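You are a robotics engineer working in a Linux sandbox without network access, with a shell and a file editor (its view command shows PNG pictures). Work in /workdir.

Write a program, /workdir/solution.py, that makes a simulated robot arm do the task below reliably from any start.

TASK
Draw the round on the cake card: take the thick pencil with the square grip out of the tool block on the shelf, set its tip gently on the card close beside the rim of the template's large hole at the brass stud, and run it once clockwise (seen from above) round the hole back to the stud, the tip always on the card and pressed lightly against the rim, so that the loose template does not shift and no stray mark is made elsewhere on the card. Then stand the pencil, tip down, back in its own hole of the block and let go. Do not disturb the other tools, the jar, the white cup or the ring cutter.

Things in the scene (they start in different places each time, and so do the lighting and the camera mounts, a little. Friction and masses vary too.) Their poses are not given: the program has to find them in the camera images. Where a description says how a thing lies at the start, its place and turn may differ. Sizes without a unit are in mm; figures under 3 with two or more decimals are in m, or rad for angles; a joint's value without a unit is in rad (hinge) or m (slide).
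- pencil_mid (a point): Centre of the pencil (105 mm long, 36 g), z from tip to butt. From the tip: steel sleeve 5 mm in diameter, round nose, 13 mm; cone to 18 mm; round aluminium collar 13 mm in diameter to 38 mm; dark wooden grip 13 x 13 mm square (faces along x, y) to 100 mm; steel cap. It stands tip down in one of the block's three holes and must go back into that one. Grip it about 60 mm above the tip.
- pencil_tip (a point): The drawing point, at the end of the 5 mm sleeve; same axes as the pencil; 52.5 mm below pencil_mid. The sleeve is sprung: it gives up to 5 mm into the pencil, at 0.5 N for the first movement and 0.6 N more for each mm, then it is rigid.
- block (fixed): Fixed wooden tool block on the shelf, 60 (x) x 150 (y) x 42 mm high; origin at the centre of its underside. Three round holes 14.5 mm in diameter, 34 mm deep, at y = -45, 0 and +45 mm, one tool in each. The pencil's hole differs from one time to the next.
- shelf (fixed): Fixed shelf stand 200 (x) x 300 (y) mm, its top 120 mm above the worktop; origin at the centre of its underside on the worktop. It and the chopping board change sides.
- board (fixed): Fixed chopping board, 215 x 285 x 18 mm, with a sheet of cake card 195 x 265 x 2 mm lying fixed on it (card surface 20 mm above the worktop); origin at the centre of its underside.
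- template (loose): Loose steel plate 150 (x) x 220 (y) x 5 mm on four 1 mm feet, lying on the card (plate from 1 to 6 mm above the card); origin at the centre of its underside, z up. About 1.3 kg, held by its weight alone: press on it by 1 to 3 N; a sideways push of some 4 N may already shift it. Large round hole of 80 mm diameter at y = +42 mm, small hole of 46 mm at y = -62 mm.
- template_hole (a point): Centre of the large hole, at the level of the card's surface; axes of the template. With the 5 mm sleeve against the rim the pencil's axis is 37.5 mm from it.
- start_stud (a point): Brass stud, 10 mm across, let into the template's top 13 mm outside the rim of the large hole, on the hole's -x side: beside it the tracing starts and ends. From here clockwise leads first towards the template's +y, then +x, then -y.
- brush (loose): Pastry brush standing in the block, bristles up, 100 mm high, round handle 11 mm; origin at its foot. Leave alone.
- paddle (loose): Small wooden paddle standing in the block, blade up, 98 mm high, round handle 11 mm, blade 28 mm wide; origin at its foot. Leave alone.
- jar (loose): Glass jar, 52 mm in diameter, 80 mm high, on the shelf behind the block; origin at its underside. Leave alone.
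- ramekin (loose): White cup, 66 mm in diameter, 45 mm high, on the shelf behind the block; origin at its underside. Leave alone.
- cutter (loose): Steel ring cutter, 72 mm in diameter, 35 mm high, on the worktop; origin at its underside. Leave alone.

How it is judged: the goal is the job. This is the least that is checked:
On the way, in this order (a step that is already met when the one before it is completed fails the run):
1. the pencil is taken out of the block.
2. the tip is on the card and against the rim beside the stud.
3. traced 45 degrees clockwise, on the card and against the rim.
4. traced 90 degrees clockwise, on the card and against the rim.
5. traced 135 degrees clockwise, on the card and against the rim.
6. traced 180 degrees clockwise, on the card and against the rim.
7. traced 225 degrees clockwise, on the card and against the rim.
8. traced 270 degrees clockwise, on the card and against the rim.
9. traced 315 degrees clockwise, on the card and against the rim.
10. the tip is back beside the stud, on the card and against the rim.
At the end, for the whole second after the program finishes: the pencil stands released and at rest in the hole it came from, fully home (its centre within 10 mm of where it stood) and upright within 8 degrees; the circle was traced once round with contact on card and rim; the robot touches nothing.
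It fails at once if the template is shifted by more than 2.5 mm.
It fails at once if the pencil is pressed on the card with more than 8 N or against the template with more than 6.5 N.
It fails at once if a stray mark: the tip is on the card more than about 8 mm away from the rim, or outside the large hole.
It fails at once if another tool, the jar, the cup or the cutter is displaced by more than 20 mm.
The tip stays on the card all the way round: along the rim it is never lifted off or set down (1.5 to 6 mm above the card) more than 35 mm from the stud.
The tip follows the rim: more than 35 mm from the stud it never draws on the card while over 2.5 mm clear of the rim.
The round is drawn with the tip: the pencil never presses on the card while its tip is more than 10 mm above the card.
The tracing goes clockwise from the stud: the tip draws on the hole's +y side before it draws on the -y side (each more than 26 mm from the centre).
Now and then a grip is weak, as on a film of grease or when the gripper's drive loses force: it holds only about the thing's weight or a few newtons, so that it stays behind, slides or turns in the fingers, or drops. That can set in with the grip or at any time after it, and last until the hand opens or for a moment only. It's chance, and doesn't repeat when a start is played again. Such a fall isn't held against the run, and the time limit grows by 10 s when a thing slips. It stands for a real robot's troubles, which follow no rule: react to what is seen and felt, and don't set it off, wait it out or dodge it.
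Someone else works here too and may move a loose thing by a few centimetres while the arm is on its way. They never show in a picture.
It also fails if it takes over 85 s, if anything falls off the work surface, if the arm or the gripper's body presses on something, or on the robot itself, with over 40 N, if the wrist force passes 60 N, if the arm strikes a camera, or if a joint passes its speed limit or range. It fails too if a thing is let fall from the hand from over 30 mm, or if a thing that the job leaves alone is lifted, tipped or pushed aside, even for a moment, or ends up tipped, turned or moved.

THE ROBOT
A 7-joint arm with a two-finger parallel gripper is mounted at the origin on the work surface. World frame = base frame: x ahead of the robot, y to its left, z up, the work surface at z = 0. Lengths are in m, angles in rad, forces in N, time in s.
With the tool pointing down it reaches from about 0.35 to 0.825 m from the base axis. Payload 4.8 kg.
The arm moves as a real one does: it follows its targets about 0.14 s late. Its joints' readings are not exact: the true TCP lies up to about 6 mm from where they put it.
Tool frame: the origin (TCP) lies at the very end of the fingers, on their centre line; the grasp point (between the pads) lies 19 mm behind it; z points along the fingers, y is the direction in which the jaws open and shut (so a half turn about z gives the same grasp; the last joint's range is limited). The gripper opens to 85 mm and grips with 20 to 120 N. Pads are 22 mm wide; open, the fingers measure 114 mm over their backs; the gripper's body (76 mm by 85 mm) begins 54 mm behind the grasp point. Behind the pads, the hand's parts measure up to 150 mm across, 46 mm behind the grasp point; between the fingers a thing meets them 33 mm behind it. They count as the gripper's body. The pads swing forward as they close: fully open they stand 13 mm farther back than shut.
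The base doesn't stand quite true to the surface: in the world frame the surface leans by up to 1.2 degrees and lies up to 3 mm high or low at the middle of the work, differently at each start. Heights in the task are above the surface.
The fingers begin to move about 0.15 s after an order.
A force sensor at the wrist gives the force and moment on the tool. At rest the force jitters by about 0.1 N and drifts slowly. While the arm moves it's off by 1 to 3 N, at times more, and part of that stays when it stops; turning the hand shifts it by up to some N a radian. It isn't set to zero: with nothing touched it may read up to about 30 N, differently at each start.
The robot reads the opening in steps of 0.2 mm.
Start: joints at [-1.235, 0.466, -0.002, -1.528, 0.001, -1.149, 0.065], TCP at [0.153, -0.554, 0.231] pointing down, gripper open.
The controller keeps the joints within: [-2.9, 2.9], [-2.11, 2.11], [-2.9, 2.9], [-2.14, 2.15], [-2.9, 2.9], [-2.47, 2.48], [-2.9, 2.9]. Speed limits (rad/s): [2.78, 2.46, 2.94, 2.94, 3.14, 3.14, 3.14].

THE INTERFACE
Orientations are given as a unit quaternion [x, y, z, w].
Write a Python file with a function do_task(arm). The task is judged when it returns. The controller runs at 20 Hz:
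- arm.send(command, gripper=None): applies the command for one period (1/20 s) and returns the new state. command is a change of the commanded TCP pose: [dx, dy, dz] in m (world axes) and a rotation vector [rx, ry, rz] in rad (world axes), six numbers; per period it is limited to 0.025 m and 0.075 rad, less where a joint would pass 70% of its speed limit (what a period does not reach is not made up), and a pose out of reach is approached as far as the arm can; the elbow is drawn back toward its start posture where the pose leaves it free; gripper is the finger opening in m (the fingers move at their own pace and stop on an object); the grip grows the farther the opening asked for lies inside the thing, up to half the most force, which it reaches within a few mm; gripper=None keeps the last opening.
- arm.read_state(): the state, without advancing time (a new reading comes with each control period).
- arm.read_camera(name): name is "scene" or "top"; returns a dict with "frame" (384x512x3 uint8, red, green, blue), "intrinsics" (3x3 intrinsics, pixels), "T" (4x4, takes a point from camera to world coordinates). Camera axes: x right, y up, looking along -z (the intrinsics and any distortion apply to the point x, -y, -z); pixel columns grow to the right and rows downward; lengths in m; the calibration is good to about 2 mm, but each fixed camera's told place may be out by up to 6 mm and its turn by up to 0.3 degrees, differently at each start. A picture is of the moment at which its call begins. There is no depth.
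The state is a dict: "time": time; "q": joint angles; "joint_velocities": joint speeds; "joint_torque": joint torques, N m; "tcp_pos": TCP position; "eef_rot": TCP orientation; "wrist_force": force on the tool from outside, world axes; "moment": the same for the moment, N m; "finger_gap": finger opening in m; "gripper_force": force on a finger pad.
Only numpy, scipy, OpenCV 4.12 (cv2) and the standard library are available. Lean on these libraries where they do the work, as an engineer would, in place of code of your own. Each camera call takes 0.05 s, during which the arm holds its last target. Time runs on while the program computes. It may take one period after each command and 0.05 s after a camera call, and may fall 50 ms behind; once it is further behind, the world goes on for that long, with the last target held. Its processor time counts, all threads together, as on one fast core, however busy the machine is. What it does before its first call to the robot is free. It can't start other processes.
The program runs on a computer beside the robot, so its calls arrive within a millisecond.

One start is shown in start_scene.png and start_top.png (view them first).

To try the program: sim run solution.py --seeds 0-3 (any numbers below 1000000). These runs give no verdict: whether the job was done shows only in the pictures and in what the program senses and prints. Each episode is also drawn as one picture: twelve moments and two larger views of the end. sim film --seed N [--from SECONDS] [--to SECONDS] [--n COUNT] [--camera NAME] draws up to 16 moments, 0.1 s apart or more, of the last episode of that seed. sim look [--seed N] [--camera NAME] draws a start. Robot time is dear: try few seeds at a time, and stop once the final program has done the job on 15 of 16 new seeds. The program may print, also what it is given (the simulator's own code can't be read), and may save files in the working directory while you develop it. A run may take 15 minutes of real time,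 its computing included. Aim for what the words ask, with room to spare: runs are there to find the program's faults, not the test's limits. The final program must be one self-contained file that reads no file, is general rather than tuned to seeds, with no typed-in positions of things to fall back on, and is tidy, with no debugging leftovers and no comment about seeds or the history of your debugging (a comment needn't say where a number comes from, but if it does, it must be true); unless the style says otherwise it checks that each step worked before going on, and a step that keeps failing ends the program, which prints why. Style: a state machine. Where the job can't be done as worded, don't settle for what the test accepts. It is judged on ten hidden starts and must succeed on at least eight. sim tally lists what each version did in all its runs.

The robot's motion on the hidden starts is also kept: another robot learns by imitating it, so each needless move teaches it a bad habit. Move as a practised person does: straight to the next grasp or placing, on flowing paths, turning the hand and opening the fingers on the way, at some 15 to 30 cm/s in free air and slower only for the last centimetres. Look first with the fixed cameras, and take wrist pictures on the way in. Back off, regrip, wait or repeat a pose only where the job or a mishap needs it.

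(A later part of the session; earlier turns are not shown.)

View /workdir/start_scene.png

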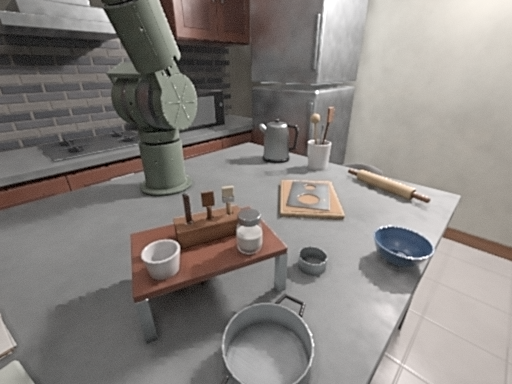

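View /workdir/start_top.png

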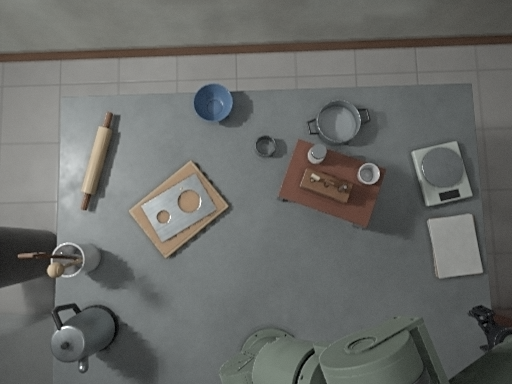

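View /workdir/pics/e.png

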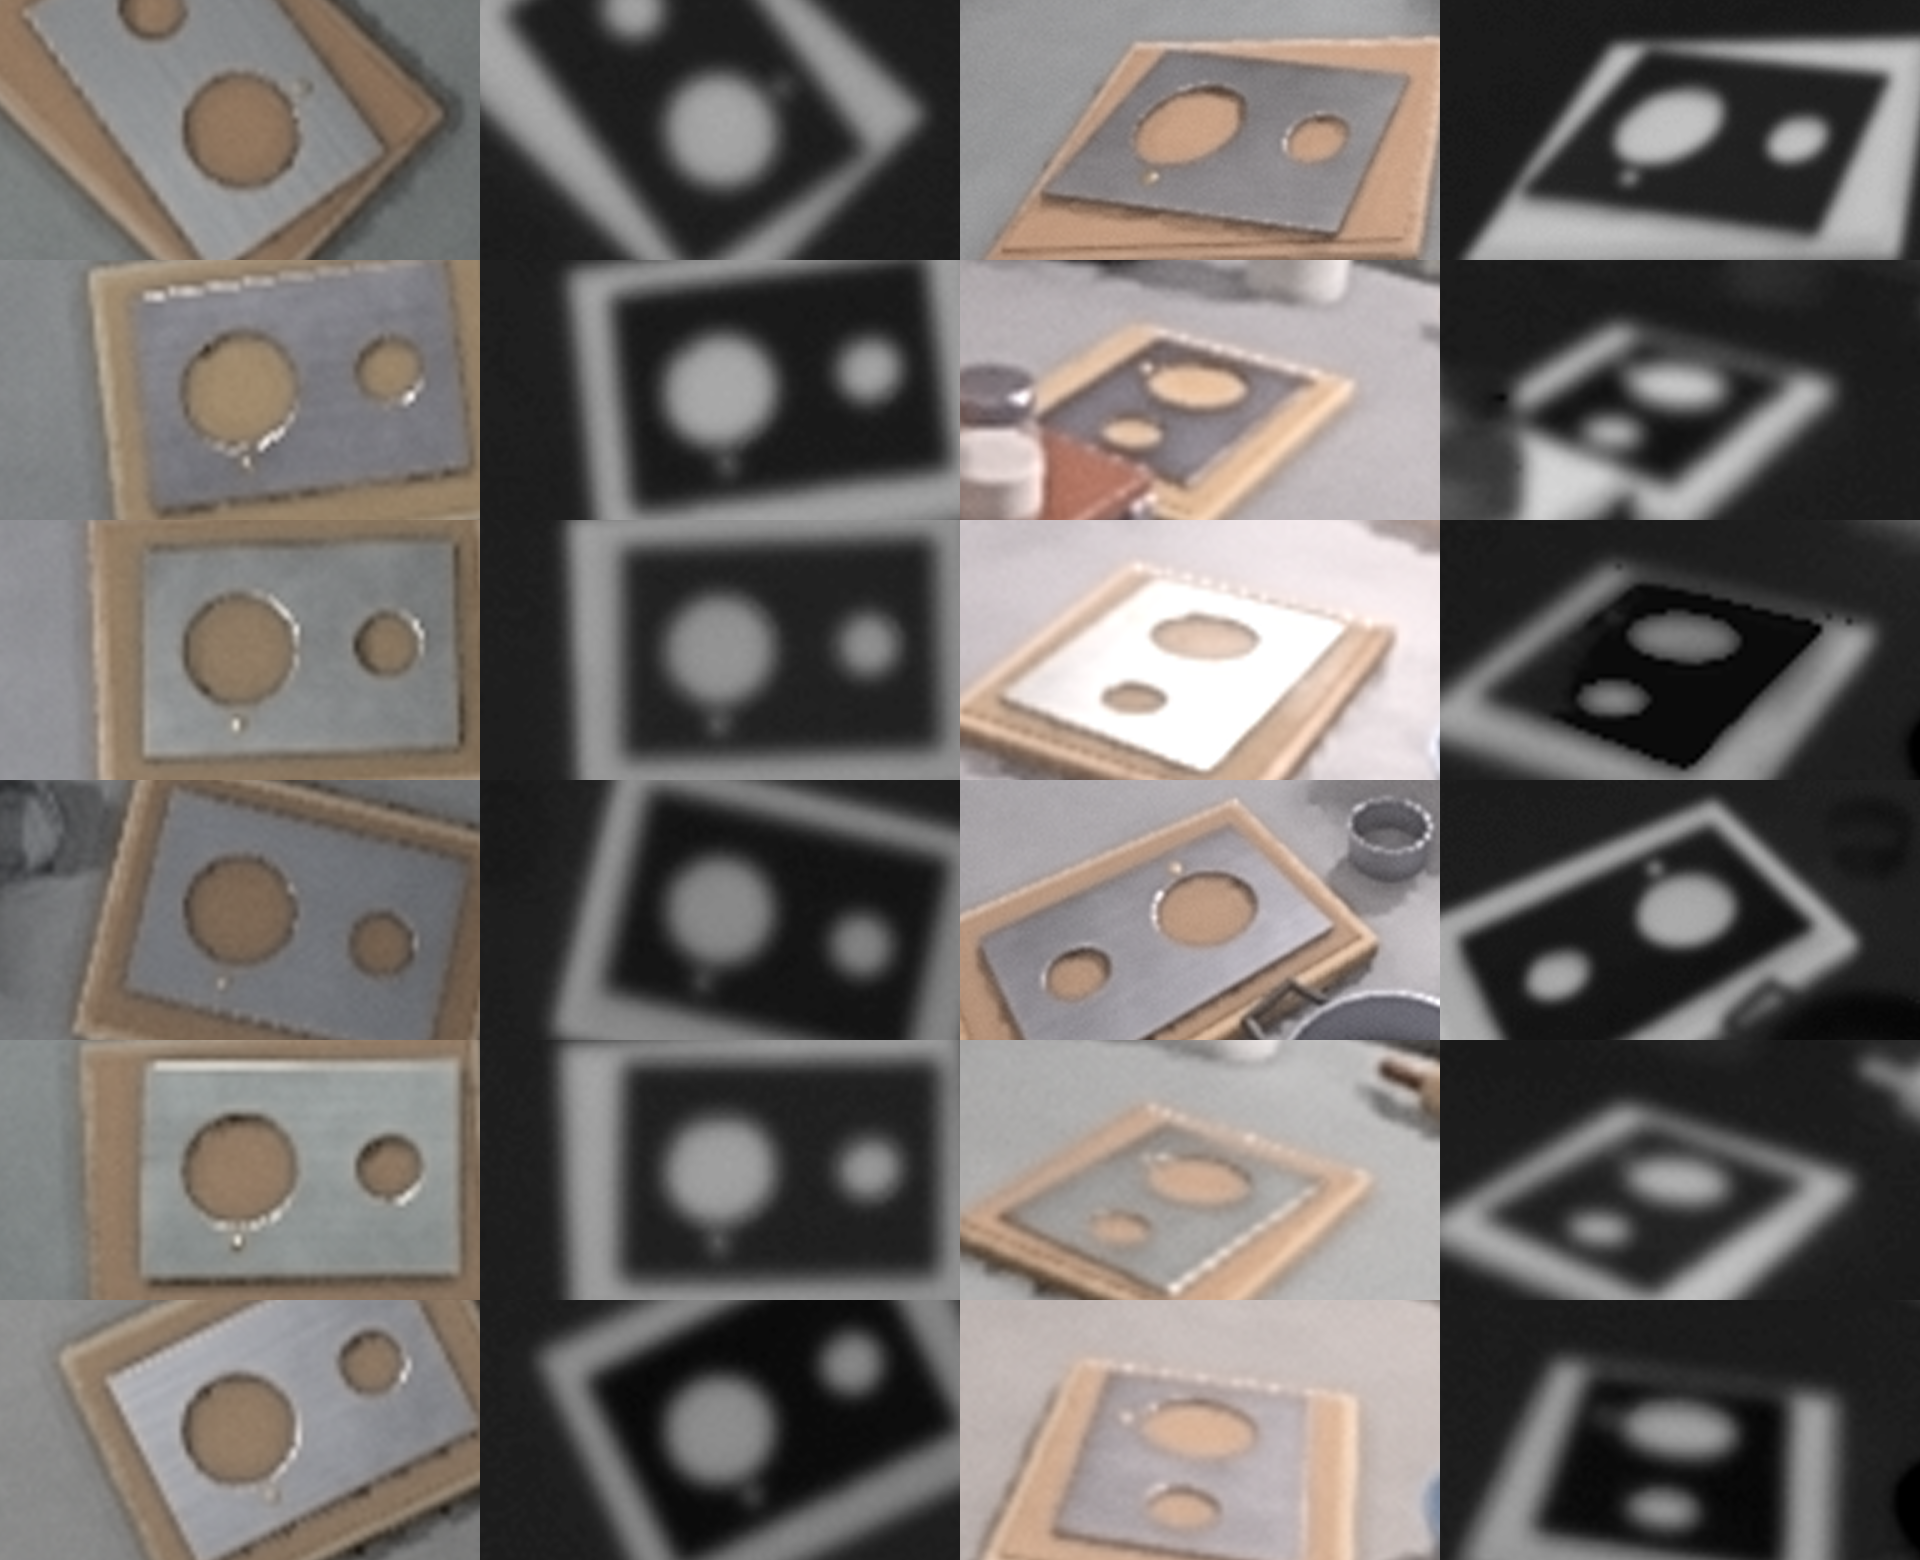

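```bash
cd /workdir; cat > p_vision.py <<'E'
# ---------------------------------------------------------------- pictures

class View:
    """One picture with its camera model and white-balanced colour channels."""

    def __init__(self, shot):
        self.focal = np.diag(shot["intrinsics"])[:2]
        self.centre = shot["intrinsics"][:2, 2]
        self.pos = shot["T"][:3, 3]
        self.rot = shot["T"][:3, :3] * [1, -1, -1]
        frame = shot["frame"].astype(np.float32)
        worktop = np.mgrid[0.25:0.8:20j, -0.5:0.5:30j, 0:0:1j].reshape(3, -1).T
        grey = sample(frame, self.project(worktop)) + 1
        frame /= np.median(grey / grey.mean(1, keepdims=True), 0)
        self.red, self.green, self.blue = cv2.split(frame)

    def project(self, points):
        c = (np.asarray(points) - self.pos) @ self.rot
        return c[..., :2] / c[..., 2:] * self.focal + self.centre

    def pixel_jacobian(self, point):
        x, y, z = (point - self.pos) @ self.rot
        return self.focal[:, None] / z * np.array([[1, 0, -x / z], [0, 1, -y / z]]) @ self.rot.T

    def warmth(self):
        return self.red - self.blue

    def hue(self):
        return np.degrees(np.arctan2(self.green - self.blue, self.red - self.green))


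def sample(image, pixels):
    """Bilinear samples of an image at an array of (column, row) positions."""
    grid = np.float32(pixels).reshape(-1, pixels.shape[-2], 2)
    values = cv2.remap(image, grid, None, cv2.INTER_LINEAR, borderMode=cv2.BORDER_REPLICATE)
    return values.reshape(pixels.shape[:-1] + image.shape[2:])


def turned(points, yaw):
    return np.asarray(points, float) @ Rotation.from_euler("z", yaw).as_matrix().T


def placed(points, pose):
    """Points of a thing in world coordinates; pose is (x, y, yaw)."""
    return turned(points, pose[2]) + [pose[0], pose[1], 0]


def box_distance(x, y, size):
    return np.maximum(abs(x) - size[0] / 2, abs(y) - size[1] / 2)


def search(view, mask, pattern, reach, height, centre, span, yaws, cell):
    """Pose (x, y, yaw) and score (1 is best) at which a flat pattern fits a colour mask.

    pattern(x, y) is +1 where the mask should be set, -1 where it should not, else 0.
    """
    xs, ys = (c + np.arange(-s - reach, s + reach, cell) for c, s in zip(centre, span))
    plane = np.stack(np.meshgrid(xs, ys, [height], indexing="ij"), -1)[:, :, 0]
    evidence = sample(np.float32(mask) * 2 - 1, view.project(plane))
    n = int(reach / cell)
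    x, y = np.mgrid[-n:n + 1, -n:n + 1] * cell
    best = (-1.0, None)
    for yaw in yaws:
        c, s = np.cos(yaw), np.sin(yaw)
        want = pattern(c * x + s * y, c * y - s * x)
        kernel = np.float32((want > 0) / (want > 0).sum() - (want < 0) / (want < 0).sum()) / 2
        _, score, _, (j, i) = cv2.minMaxLoc(cv2.matchTemplate(evidence, kernel, cv2.TM_CCORR))
        if score > best[0]:
            best = (score, np.array([xs[i + n], ys[j + n], yaw]))
    return best[1], best[0]


def rectangle_edge(size, height, spacing):
    """Points along a rectangle's sides (corners left out) and their outward normals."""
    points, normals = [], []
    for axis, sign in itertools.product((0, 1), (-1, 1)):
        normal, along = np.eye(3)[axis] * sign, np.eye(3)[1 - axis]
        half = size[1 - axis] / 2 - 0.012
        for s in np.linspace(-half, half, int(2 * half / spacing) + 1):
            points.append(normal * size[axis] / 2 + along * s + [0, 0, height])
            normals.append(normal)
    return np.array(points), np.array(normals)


def fit_edges(view, channel, points, normals, pose, contrast):
    """Refine a pose so that the channel falls off along the normals at the given points.

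    Returns the pose and the share of the points that lie on such an edge.
    """
    steps = np.arange(-4, 4.01, 0.5)
    for _ in range(3):
        world = placed(points, pose)
        at = view.project(world)
        along = view.project(world + 1e-3 * turned(np.cross([0, 0, 1], normals), pose[2])) - at
        across = along[:, ::-1] * [-1, 1] / np.linalg.norm(along, axis=1, keepdims=True)
        profile = sample(channel, at[:, None] + steps[:, None] * across[:, None])
        fall = profile[:, :-2] - profile[:, 2:]
        weight = np.maximum(fall - 0.6 * fall.max(1, keepdims=True), 0) + 1e-9
        offset = weight @ steps[1:-1] / weight.sum(1)
        seen = fall.max(1) > contrast
        if seen.sum() < 8:
            return pose, 0.0
        slope = np.stack([((view.project(placed(points, pose + d)) - at) * across).sum(1)
                          for d in 1e-3 * np.eye(3)], 1)
        fit = least_squares(lambda d: slope[seen] @ d - offset[seen], np.zeros(3),
                            lambda d: slope[seen], loss="cauchy", f_scale=0.4, ftol=1e-3)
        pose = pose + 1e-3 * fit.x
    return pose, (abs(fit.fun) < 0.8).sum() / len(points)


def template_pattern(x, y):
    plate = box_distance(x, y + HOLE_Y, TEMPLATE_SIZE)
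    hole = np.minimum(np.hypot(x, y) - HOLE_RADIUS,
                      np.hypot(x, y + HOLE_Y - SMALL_HOLE_Y) - SMALL_HOLE_RADIUS)
    return np.where(hole < 0, 1, np.where(plate < 0, -1, plate < 0.008))


def find_template(view, near=None):
    """Pose (x, y of the large hole, yaw) of the template, or None if it is not in sight."""
    warmth, hue = view.warmth(), view.hue()
    card = (warmth > 22) & (hue > 28) & (hue < 80)
    if near is None:
        where = WORK_CENTRE, WORK_SPAN, np.radians(np.arange(0, 360, 8))
    else:
        where = near[:2], (0.06, 0.06), near[2] + np.radians(np.arange(-24, 25, 8))
    pose, score = search(view, card, template_pattern, 0.18, PLATE_MID, *where, cell=0.005)
    ring = np.array([[np.cos(a), np.sin(a), 0] for a in np.radians(np.arange(0, 360, 10))])
    points = np.vstack([ring * HOLE_RADIUS,
                        ring[::2] * SMALL_HOLE_RADIUS + [0, SMALL_HOLE_Y - HOLE_Y, 0]])
    pose, share = fit_edges(view, warmth, points + [0, 0, PLATE_MID],
                            np.vstack([ring, ring[::2]]), pose, contrast=3.5)
    DBG(score=score, share=share)
    return pose if score > 0.5 and share > 0.7 else None


def fit_shelf(view, pose):
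    points, normals = rectangle_edge(SHELF_SIZE, SHELF_TOP, 0.01)
    facing = ((view.pos - placed(points, pose)) * turned(normals, pose[2])).sum(1) > 0
    points[facing, 2] -= SHELF_THICKNESS
    pose, share = fit_edges(view, view.red - view.green, points, normals, pose, contrast=3)
    DBG(share=share)
    return pose if share > 0.4 else None


def find_shelf(view):
    def pattern(x, y):
        d = box_distance(x, y, SHELF_SIZE)
        return np.where(d < 0, d > -0.03, -1 * (d < 0.02))

    hue = view.hue()
    reddish = (view.warmth() > 14) & (hue > -10) & (hue < 28)
    pose, score = search(view, reddish, pattern, 0.21, SHELF_TOP, WORK_CENTRE, WORK_SPAN,
                         np.radians(np.arange(-90, 90, 4)), cell=0.006)
    DBG(score=score)
    return fit_shelf(view, pose) if score > 0.4 else None


def find_block(view, shelf):
    def pattern(x, y):
        d = box_distance(x, y, BLOCK_SIZE)
        return np.where(d < 0, 1, -1 * (d < 0.012))

    edge, _ = rectangle_edge(np.subtract(SHELF_SIZE, 0.03), SHELF_TOP, 0.01)
    shelf_hue = np.radians(np.median(sample(view.hue(), view.project(placed(edge, shelf)))))
    # This mix of channels is zero on the shelf, lit or shaded, and positive on the block.
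    wood = np.float32((view.green - view.blue) * np.cos(shelf_hue)
                      - (view.red - view.green) * np.sin(shelf_hue))
    pose, score = search(view, (wood > 4) & (view.warmth() > 14), pattern, 0.1, BLOCK_TOP, shelf[:2],
                         (0.1, 0.1), np.radians(np.arange(-90, 90, 4)), cell=0.003)
    points, normals = rectangle_edge(BLOCK_SIZE, BLOCK_TOP, 0.004)
    # Only edges whose side wall is hidden, or nearly so, show the top face's true outline.
    keep = ((view.pos - placed(points, pose)) * turned(normals, pose[2])).sum(1) < 0.03
    pose, share = fit_edges(view, wood, points[keep], normals[keep], pose, contrast=1.2)
    DBG(score=score, share=share)
    return pose if score > 0.4 and share > 0.5 else None
E
cat > p_head.py <<'E'
"""Draw the round on the cake card with the thick pencil, then put the pencil back."""

import itertools

import cv2
import numpy as np
from scipy.optimize import least_squares
from scipy.spatial.transform import Rotation

cv2.setNumThreads(1)

# Things, in m; heights are above the worktop.
WORK_CENTRE, WORK_SPAN = (0.55, 0.0), (0.25, 0.5)
SHELF_SIZE, SHELF_TOP, SHELF_THICKNESS = (0.2, 0.3), 0.12, 0.012
BLOCK_SIZE, BLOCK_TOP, SOCKET_FLOOR, SOCKET_YS = (0.06, 0.15), 0.162, 0.128, (-0.045, 0.0, 0.045)
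TEMPLATE_SIZE, CARD, PLATE_MID, PLATE_TOP = (0.15, 0.22), 0.02, 0.024, 0.026
HOLE_RADIUS, HOLE_Y, SMALL_HOLE_RADIUS, SMALL_HOLE_Y = 0.04, 0.042, 0.023, -0.062
TRACE_RADIUS = 0.0375
PENCIL_LENGTH, PENCIL_WIDTH = 0.105, 0.013

E
cat > t1.py <<'E'
import pickle,time
dbg=[]
def DBG(**k): dbg.append(' '.join('%s=%.2f'%x for x in k.items()))
exec(open('p_head.py').read()+open('p_vision.py').read())
np.set_printoptions(precision=1,suppress=True,linewidth=200)
ims=[]
for i in range(16):
    d=pickle.load(open(f'data/seed{i}.pkl','rb')); dbg.clear()
    t0=time.time()
    T,S=View(d['top'][0]),View(d['scene'][0]);t1=time.time()
    tp=find_template(T);t2=time.time(); ts=find_template(S,tp);t3=time.time(); sh=find_shelf(T); ss=fit_shelf(S,sh); b=find_block(T,sh)
    k=[1e3,1e3,57.3]
    print(i,np.diff([t0,t1,t2,t3,time.time()])*1e3,dbg); print('   ',tp*k,(ts-tp)*k,'|',sh*k,(ss-sh)*k,'|',b*k)
    for v,h,sp in((T,36,sh),(S,80,ss)):
        u,w=v.project([b[0],b[1],.16 if v is T else .13]); kk=240/h
        M=np.array([[kk,0,240-kk*u],[0,kk,150-kk*w]])
        im=cv2.warpAffine(cv2.merge([v.blue,v.green,v.red]).clip(0,255).astype(np.uint8),M,(480,300),flags=cv2.INTER_CUBIC)
        pts=[placed(rectangle_edge(SHELF_SIZE,z,.02)[0],sp) for z in (.12,.108)]
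        if v is T: pts+=[placed(rectangle_edge(BLOCK_SIZE,.162,.01)[0],b),placed([[0,y,.233] for y in SOCKET_YS],b)]
        for p in v.project(np.vstack(pts)): cv2.circle(im,tuple((M@np.r_[p,1]).round().astype(int)),1,(0,255,0),-1)
        ims.append(im)
for n in (0,1): cv2.imwrite(f'pics/e{n}.png',np.vstack([np.hstack(ims[n::2][r*4:r*4+4]) for r in range(4)]))
E
python3 t1.py
```

```text
0 [ 9.7 54.3 38.9 50.3] ['score=0.80 share=0.50', 'score=0.82 share=0.65', 'score=0.73', 'share=0.89', 'share=0.57', 'score=0.84 share=0.95']
Traceback (most recent call last):
  File "/workdir/t1.py", line 13, in <module>
    print(i,np.diff([t0,t1,t2,t3,time.time()])*1e3,dbg); print('   ',tp*k,(ts-tp)*k,'|',sh*k,(ss-sh)*k,'|',b*k)
                                                                     ~~^~
TypeError: can't multiply sequence by non-int of type 'NoneType'
```

```bash
cd /workdir; python3 - <<'E'
s=open('p_vision.py').read()
s=s.replace("def fit_edges(view, channel, points, normals, pose, contrast):","def fit_edges(view, channel, points, normals, pose, contrast, shrunk=False):")
s=s.replace("""    Returns the pose and the share""","""    With shrunk, the outline may look smaller all round, as a hole does by its wall and shadow.
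    Returns the pose and the share""")
s=s.replace("""        fit = least_squares(lambda d: slope[seen] @ d - offset[seen], np.zeros(3),
""","""        if shrunk:
            slope = np.c_[slope, across ** 2]
        fit = least_squares(lambda d: slope[seen] @ d - offset[seen], np.zeros(slope.shape[1]),
""").replace("1e-3 * fit.x","1e-3 * fit.x[:3]").replace("contrast=3.5)","contrast=3.5, shrunk=True)")
open('p_vision.py','w').write(s)
E
python3 t1.py
```

View /workdir/pics/e0.png

View /workdir/pics/e1.png

```text
0 [16.1 45.2 10.9 51.8] ['score=0.80 share=1.00', 'score=0.87 share=1.00', 'score=0.73', 'share=0.89', 'share=0.57', 'score=0.84 share=0.95']
    [ 473.8 -334.5  123.8] [-10.   -2.6   1.3] | [525.4 182.3  -3.4] [-20.   14.3  -0. ] | [473.6 204.7   2.9]
1 [ 5.5 39.7 10.3 49.5] ['score=0.82 share=1.00', 'score=0.72 share=1.00', 'score=0.75', 'share=0.91', 'share=0.58', 'score=0.83 share=0.71']
    [588.9 376.7  18.9] [  8.1 -15.2   0.2] | [ 465.  -301.1   -8.8] [ 11.9 -14.4  -0. ] | [ 436.1 -314.3  -15.6]
2 [ 4.  40.2 12.5 52.3] ['score=0.81 share=1.00', 'score=0.84 share=0.98', 'score=0.72', 'share=0.87', 'share=0.64', 'score=0.71 share=1.00']
    [ 542.9 -126.9  345.6] [-4.  -0.5  1.5] | [634.3 226.6   6.3] [-10.9  -1.1  -0.1] | [603.5 217.5  14.6]
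3 [ 4.3 40.9 12.3 54.5] ['score=0.82 share=1.00', 'score=0.73 share=0.98', 'score=0.75', 'share=0.90', 'share=0.45', 'score=0.83 share=0.88']
    [458.3 359.    2.4] [ 4.2 -3.6  0.9] | [ 500.7 -263.5   -4.2] [1.7 4.1 0.4] | [ 465.9 -243.    -7.6]
4 [ 4.1 38.9 10.9 50.8] ['score=0.75 share=1.00', 'score=0.77 share=1.00', 'score=0.76', 'share=0.89', 'share=0.68', 'score=0.85 share=0.64']
    [ 533.5 -216.7  351.2] [-5.6  3.8  0.1] | [622.1 178.6 -20.6] [-3.5 12.3 -1.1] | [610.2 224.6 -11. ]
5 [ 3.6 37.9 10.8 48.9] ['score=0.85 share=1.00', 'score=0.62 share=1.00', 'score=0.81', 'share=0.91', 'share=0.62', 'score=0.85 share=0.92']
    [453.8 337.2   6.8] [-6.6  3.6  1.4] | [519.  -97.4   1.7] [ 7.3 -5.4  1.9] | [498.5 -67.6  -0. ]
6 [ 3.9 38.1 11.4 50.9] ['score=0.78 share=1.00', 'score=0.76 share=0.98', 'score=0.77', 'share=0.88', 'share=0.77', 'score=0.70 share=0.86']
    [ 511.7 -219.6  350.4] [-2.2  6.5  0.1] | [657.3 277.8   2.8] [-1.8  5.6 -0.4] | [636.6 304.6  -4.7]
7 [ 3.6 37.5  9.8 49.6] ['score=0.78 share=1.00', 'score=0.58 share=0.94', 'score=0.75', 'share=0.88', 'share=0.40', 'score=0.85 share=0.90']
    [601.1 269.5   3.1] [-8.6 17.3  0.9] | [ 502.  -241.6  -13.5] [ 2.2  3.1 -0. ] | [ 462.4 -232.1   -5.1]
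8 [ 6.8 38.3 11.3 53.4] ['score=0.80 share=1.00', 'score=0.83 share=1.00', 'score=0.75', 'share=0.93', 'share=0.53', 'score=0.87 share=0.80']
    [ 432.5 -218.4  338.3] [ 9.   1.9 -0. ] | [534.  207.9  -4.5] [11.4 -0.8 -0.9] | [488.1 239.4  -9.7]
9 [ 4.3 37.9 11.6 50.8] ['score=0.83 share=1.00', 'score=0.83 share=1.00', 'score=0.71', 'share=0.86', 'share=0.51', 'score=0.82 share=0.76']
    [625.7 241.2   8.3] [-11.   -0.2   0.3] | [ 455.6 -348.5  -20.3] [-12.2  -0.1  -0.1] | [ 444.9 -303.9  -24.3]
10 [ 4.7 38.5 11.4 51. ] ['score=0.71 share=1.00', 'score=0.83 share=1.00', 'score=0.75', 'share=0.90', 'share=0.53', 'score=0.85 share=0.76']
    [ 630.6 -172.7  347.3] [3.3 2.8 0.8] | [626.6 288.6   8.5] [-4.   8.   1.5] | [594.1 311.9   0.7]
11 [ 4.  38.6 11.1 48. ] ['score=0.76 share=1.00', 'score=0.89 share=1.00', 'score=0.81', 'share=0.93', 'share=0.52', 'score=0.75 share=0.80']
    [ 417.6 -276.9  307.9] [ 5.9 -3.1 -0.1] | [532.6 218.8 -21.7] [ 7.5 -4.  -0.6] | [479.3 209.  -18.5]
12 [ 3.4 39.4 12.6 50.9] ['score=0.81 share=1.00', 'score=0.77 share=0.89', 'score=0.76', 'share=0.89', 'share=0.58', 'score=0.83 share=0.81']
    [532.1 331.6   0.6] [  9.1 -16.    0.3] | [ 607.5 -289.4    4.5] [-0.6 -0.9  0. ] | [ 562.  -304.     3.6]
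13 [ 3.7 38.4 11.6 50.7] ['score=0.73 share=1.00', 'score=0.82 share=1.00', 'score=0.79', 'share=0.90', 'share=0.60', 'score=0.87 share=0.86']
    [530.2 179.6 331.8] [-6.9 -1.6 -0. ] | [ 592.7 -278.1  -14.4] [-6.5 -0.9  0.8] | [ 560.1 -245.6  -15.1]
14 [ 4.  40.  11.4 48.6] ['score=0.69 share=1.00', 'score=0.77 share=1.00', 'score=0.78', 'share=0.89', 'share=0.64', 'score=0.81 share=0.72']
    [594.8 221.7  28.4] [-1.1  0.6 -0.6] | [ 501.5 -231.6    6.4] [-1.8  0.9 -0.1] | [ 472.2 -244.5    2. ]
15 [ 4.7 39.3 12.1 52.9] ['score=0.74 share=1.00', 'score=0.85 share=1.00', 'score=0.77', 'share=0.91', 'share=0.67', 'score=0.85 share=0.71']
    [552.6 -78.    4.1] [ 5.8 -9.7  0.8] | [511.  250.3  -1.1] [ 1.6 -5.   1.2] | [488.4 214.1  -3.6]
```

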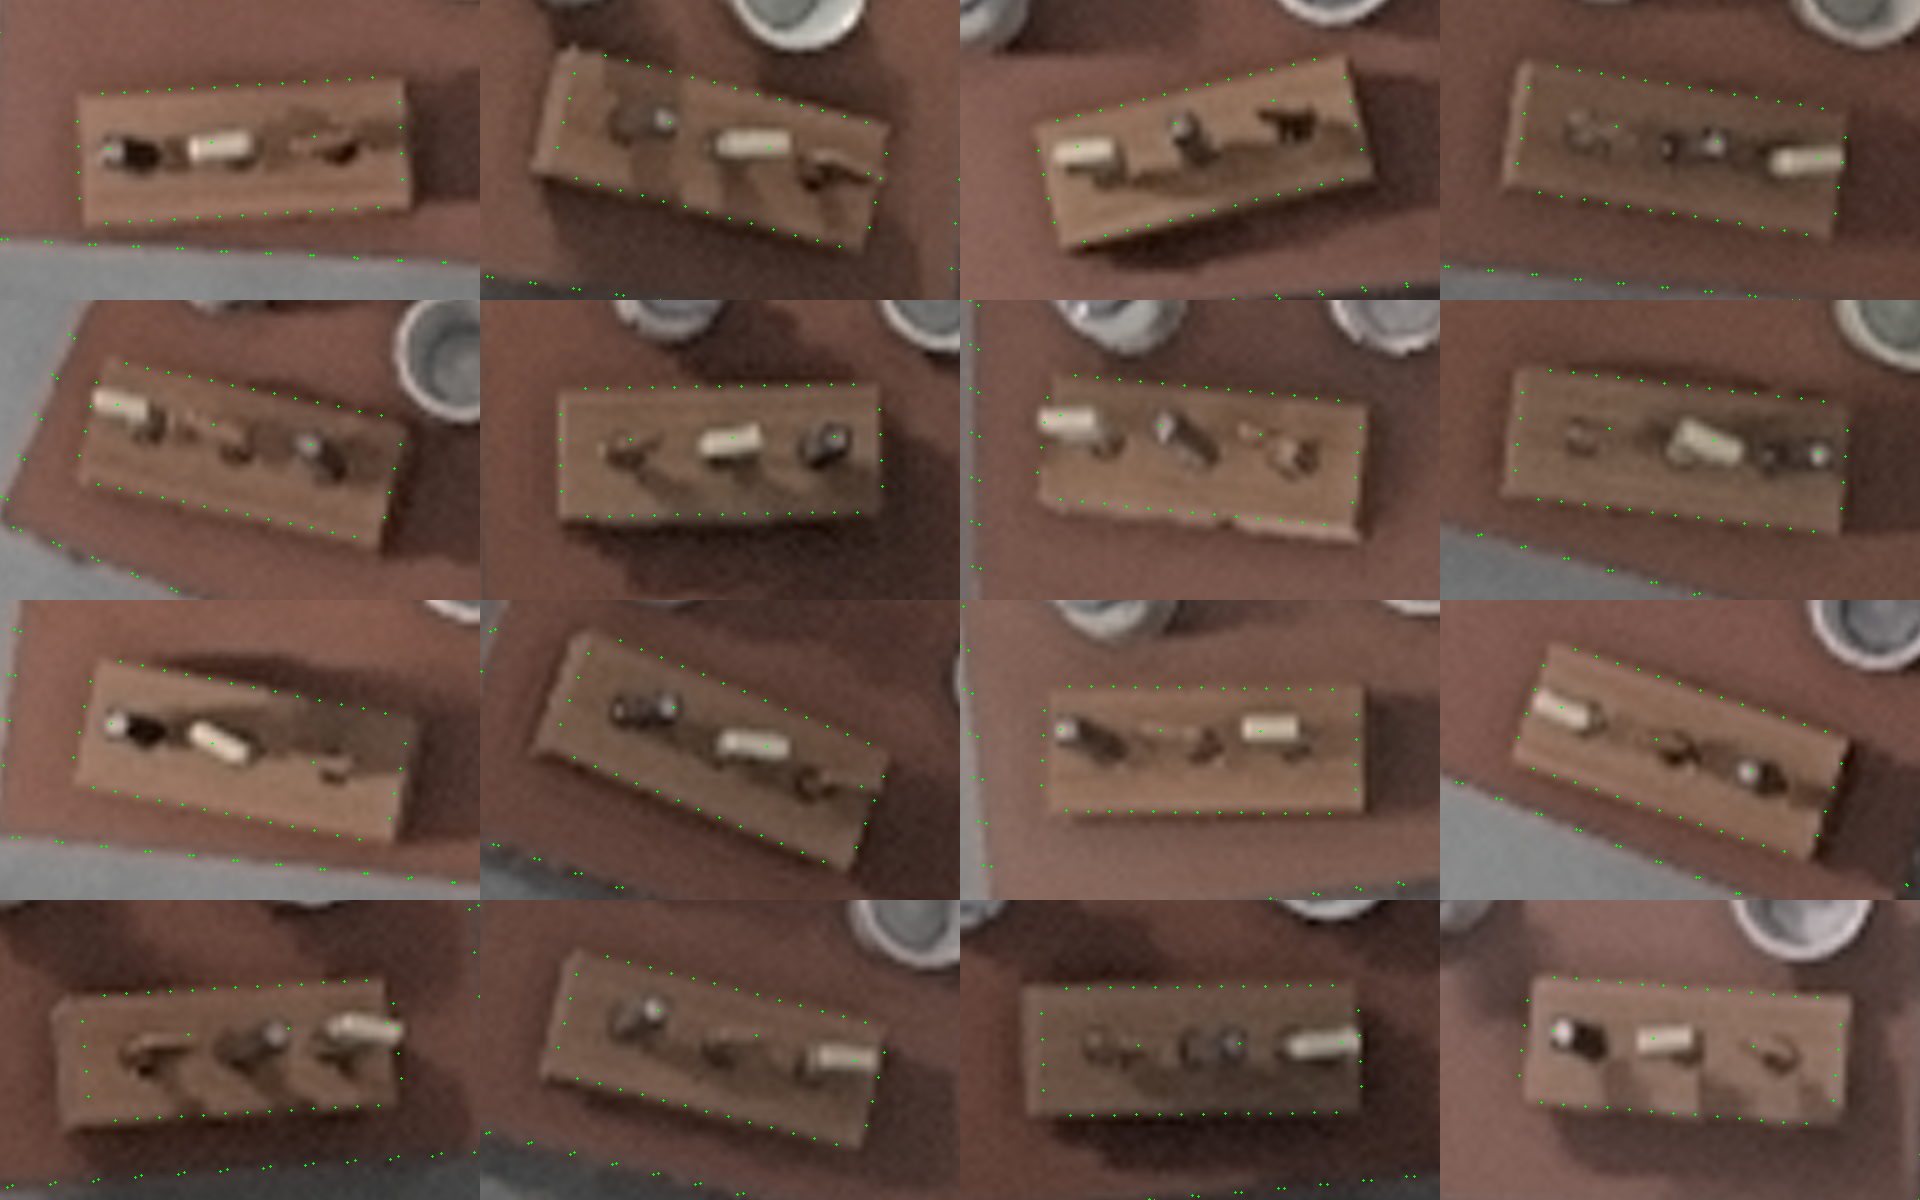

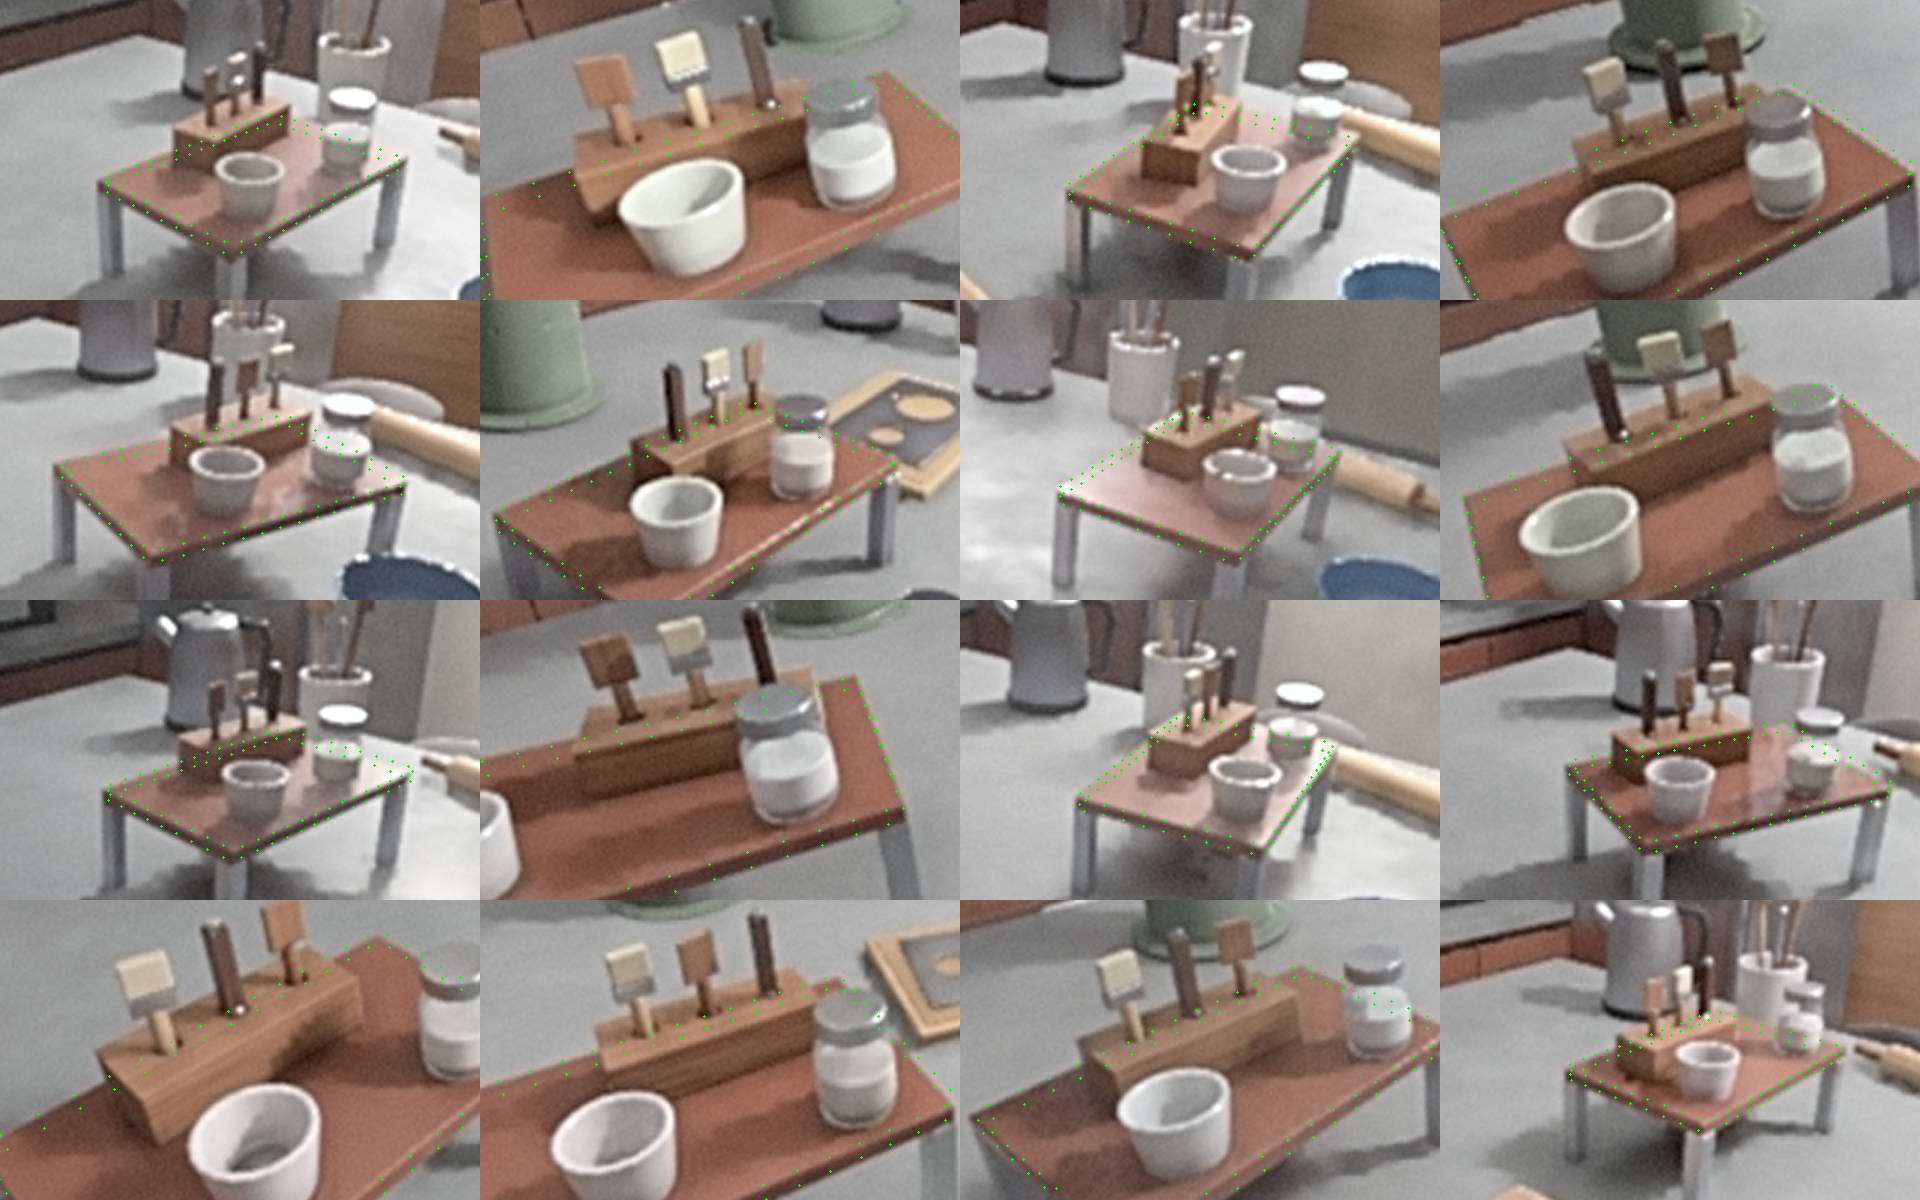

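```bash
cd /workdir; cat > p_hand.py <<'E'


def find_socket(view, block):
    """The foot point of the pencil's hole: the tool whose top is neither cream nor wood-coloured."""
    tops = placed([[[0, y, SOCKET_FLOOR + h] for h in (0.085, 0.095, 0.1, 0.105)]
                   for y in SOCKET_YS][0:3], block) if False else None
    feet = placed([[0, y, SOCKET_FLOOR] for y in SOCKET_YS], block)
    pixels = view.project(feet[:, None] + np.outer(np.linspace(0.075, 0.105, 7), [0, 0, 1]))
    brightness = sample(view.green, pixels).mean(1)
    colour = sample(view.warmth(), pixels).mean(1)
    pencil, paddle = sorted(np.argsort(brightness)[:2], key=lambda i: colour[i])
    DBG(pencil=pencil, ratio=colour[pencil] / colour[paddle], br=brightness.max() / np.median(brightness))
    return feet[pencil] if colour[pencil] < 0.85 * colour[paddle] else None


def cylinder(radius, z0, z1):
    return np.array([[radius * np.cos(a), radius * np.sin(a), z]
                     for a in np.arange(16) * np.pi / 8 for z in (z0, z1)])


def slab(half_width, *corners):
    """A plate across the tool's x axis with the given (y, z) outline."""
    return np.array([[x, y, z] for x in (-half_width, half_width) for y, z in corners])


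def link(half_width, radius, *pivots):
    ring = radius * np.array([[np.cos(a), np.sin(a)] for a in np.arange(8) * np.pi / 4])
    return slab(half_width, *np.vstack([p + ring for p in pivots]))


def hand_shape(gap):
    """Convex parts of the gripper in the tool frame at the given opening."""
    inner, outer = np.array([0.0132, -0.1017]), np.array([0.0306, -0.1077])
    swing = gap / 2 - 0.0057
    knuckle = inner + [swing, np.sqrt(0.0575 ** 2 - swing ** 2)]
    angle = np.arctan2(0.037, 0.044) - np.arcsin(swing / 0.0575) - 0.13
    crank = outer + 0.0318 * np.array([np.cos(angle), np.sin(angle)])
    heel = knuckle + [0.018, -0.0065]
    y, z = gap / 2, knuckle[1]
    finger = [link(HP[0], HP[1], inner, knuckle),
              link(HP[2], HP[3], outer, crank),
              link(HP[4], HP[5], crank, heel),
              link(HP[6], HP[7], heel, knuckle, knuckle + [0.002, 0.016]),
              slab(0.011, (y, z + 0.007), (y + HP[8], z + 0.007), (y + 0.007, z + 0.0445), (y, z + 0.0445))]
    body = [cylinder(HP[9], -HP[10], -HP[11]),
            slab(HP[12], (-0.038, -0.14), (0.038, -0.14), (0.038, -0.1), (-0.038, -0.1), (0.02, -HP[13]), (-0.02, -HP[13]))]
    return body + finger + [part * [1, -1, 1] for part in finger]

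HP = [0.0195, 0.006, 0.012, 0.006, 0.0125, 0.006, 0.0135, 0.006, 0.012, 0.0375, 0.176, 0.132, 0.02, 0.09]

def silhouette(view, parts, corner, size):
    fine = np.zeros((size[1] * 4, size[0] * 4), np.uint8)
    for part in parts:
        outline = np.int32(np.round(((view.project(part) - corner) * 4 + 1.5) * 16))
        cv2.fillConvexPoly(fine, cv2.convexHull(outline), 255, cv2.LINE_8, 4)
    return cv2.resize(fine, tuple(size), interpolation=cv2.INTER_AREA) / np.float32(255)


def gradient(image):
    return np.dstack(cv2.spatialGradient(image)) if image.dtype == np.uint8 else np.dstack(
        [cv2.Sobel(image, cv2.CV_32F, *d, scale=1 / 8) for d in ((1, 0), (0, 1))])


def match_dark_shape(view, parts, reach, hidden=()):
    """Pixel shift at which a dark shape fits the picture best, and how well (1 is best)."""
    pixels = view.project(np.vstack(parts))
    corner = np.maximum(np.floor(pixels.min(0)) - 3, reach).astype(int)
    end = np.minimum(np.ceil(pixels.max(0)) + 4, np.array(view.red.shape[::-1]) - reach).astype(int)
    if (end - corner).min() < 8:
        return None, 0.0
    model = gradient(cv2.GaussianBlur(-silhouette(view, parts, corner, end - corner), None, 0.6))
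    if len(hidden):
        model *= 1 - cv2.dilate(silhouette(view, hidden, corner, end - corner), np.ones((5, 5)))[..., None]
    window = np.s_[corner[1] - reach:end[1] + reach, corner[0] - reach:end[0] + reach]
    edges = gradient(np.log(view.red[window] + 25))
    edges /= np.linalg.norm(edges, axis=2, keepdims=True) + np.float32(0.15)
    total = np.linalg.norm(model, axis=2).sum()
    score = cv2.matchTemplate(edges, model, cv2.TM_CCORR) / max(total, 1)
    _, best, _, (j, i) = cv2.minMaxLoc(score)
    if min(i, j) == 0 or max(i, j) == 2 * reach:
        return None, 0.0
    near = score[i - 1:i + 2, j - 1:j + 2]
    slope = np.array([near[1, 2] - near[1, 0], near[2, 1] - near[0, 1]]) / 2
    twist = (near[0, 0] + near[2, 2] - near[0, 2] - near[2, 0]) / 4
    bend = -np.array([[near[1, 0] + near[1, 2] - 2 * best, twist], [twist, near[0, 1] + near[2, 1] - 2 * best]])
    return np.array([j, i]) - reach + np.clip(np.linalg.lstsq(bend, slope, rcond=None)[0], -1, 1), best
E
cat > t2.py <<'E'
import pickle,time
def DBG(**k): print(' '.join('%s=%.2f'%x for x in k.items()),end=' | ')
exec(open('p_head.py').read()+open('p_vision.py').read()+open('p_hand.py').read())
np.set_printoptions(precision=2,suppress=True,linewidth=200)
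for i in range(16):
    d=pickle.load(open(f'data/seed{i}.pkl','rb'));T=View(d['top'][0]); find_socket(T,find_block(T,find_shelf(T))); print()
log,pics=pickle.load(open('data/ex1.pkl','rb'))
ims=[]
for c,n in (('top',0),('top',2),('top',3),('scene',1),('scene',2),('scene',3),('scene',4),('scene',4)):
    p=pics[n]; v=View(p[c]); s=p['s']; R=Rotation.from_quat(s['eef_rot']).as_matrix()
    parts=[x@R.T+s['tcp_pos'] for x in hand_shape(s['finger_gap'])]
    t0=time.time(); sh,sc=match_dark_shape(v,parts,8); print(c,n,sh,sc,time.time()-t0)
    if sh is None: sh=np.zeros(2)
    u,w=v.project(s['tcp_pos']-R[:,2]*.08); k=6
    M=np.array([[k,0,240-k*u],[0,k,330-k*w]])
    im=cv2.warpAffine((255*(p[c]['frame'][...,::-1]/255)**.7).astype(np.uint8),M,(480,660),flags=cv2.INTER_CUBIC)
    m=np.zeros(im.shape[:2],np.uint8)
    for x in parts: cv2.fillConvexPoly(m,cv2.convexHull(np.int32(np.round((v.project(x)+sh)*k+M[:,2]))),1)
    cv2.drawContours(im,cv2.findContours(m,cv2.RETR_LIST,cv2.CHAIN_APPROX_NONE)[0],-1,(0,255,0),1); ims.append(im)
cv2.imwrite('pics/e.png',np.vstack([np.hstack(ims[:4]),np.hstack(ims[4:])]))
E
python3 t2.py
```

View /workdir/pics/e.png

```text
score=0.73 | share=0.89 | score=0.84 share=0.95 | pencil=2.00 ratio=0.60 br=1.46 | 
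score=0.75 | share=0.91 | score=0.83 share=0.71 | pencil=2.00 ratio=0.61 br=1.57 | 
score=0.72 | share=0.87 | score=0.71 share=1.00 | pencil=1.00 ratio=0.63 br=1.64 | 
score=0.75 | share=0.90 | score=0.83 share=0.88 | pencil=1.00 ratio=0.66 br=1.42 | 
score=0.76 | share=0.89 | score=0.85 share=0.64 | pencil=0.00 ratio=0.52 br=1.54 | 
score=0.81 | share=0.91 | score=0.85 share=0.92 | pencil=0.00 ratio=0.49 br=1.88 | 
score=0.77 | share=0.88 | score=0.70 share=0.86 | pencil=1.00 ratio=0.55 br=1.64 | 
score=0.75 | share=0.88 | score=0.85 share=0.90 | pencil=0.00 ratio=0.54 br=1.70 | 
score=0.75 | share=0.93 | score=0.87 share=0.80 | pencil=2.00 ratio=0.64 br=1.21 | 
score=0.71 | share=0.86 | score=0.82 share=0.76 | pencil=2.00 ratio=0.52 br=1.55 | 
score=0.75 | share=0.90 | score=0.85 share=0.76 | pencil=2.00 ratio=0.59 br=1.19 | 
score=0.81 | share=0.93 | score=0.75 share=0.80 | pencil=0.00 ratio=0.54 br=1.59 | 
score=0.76 | share=0.89 | score=0.83 share=0.81 | pencil=1.00 ratio=0.64 br=1.38 | 
score=0.79 | share=0.90 | score=0.87 share=0.86 | pencil=2.00 ratio=0.63 br=1.11 | 
score=0.78 | share=0.89 | score=0.81 share=0.72 | pencil=1.00 ratio=0.54 br=1.84 | 
score=0.77 | share=0.91 | score=0.85 share=0.71 | pencil=2.00 ratio=0.54 br=1.02 | 
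top 0 [ 2.5  -0.58] 0.2649485170841217 0.007464408874511719
top 2 [ 0.28 -2.58] 0.16687273979187012 0.002038240432739258
top 3 [-1.46 -3.49] 0.3363596498966217 0.0017485618591308594
scene 1 [-4.99 -3.44] 0.2280319184064865 0.002843141555786133
scene 2 [-1.77 -1.97] 0.17264887690544128 0.0020089149475097656
scene 3 [ 0.1  -1.38] 0.25785964727401733 0.001878976821899414
scene 4 [-4.37 -3.87] 0.294678658246994 0.0025653839111328125
scene 4 [-4.37 -3.87] 0.294678658246994 0.0026733875274658203
```

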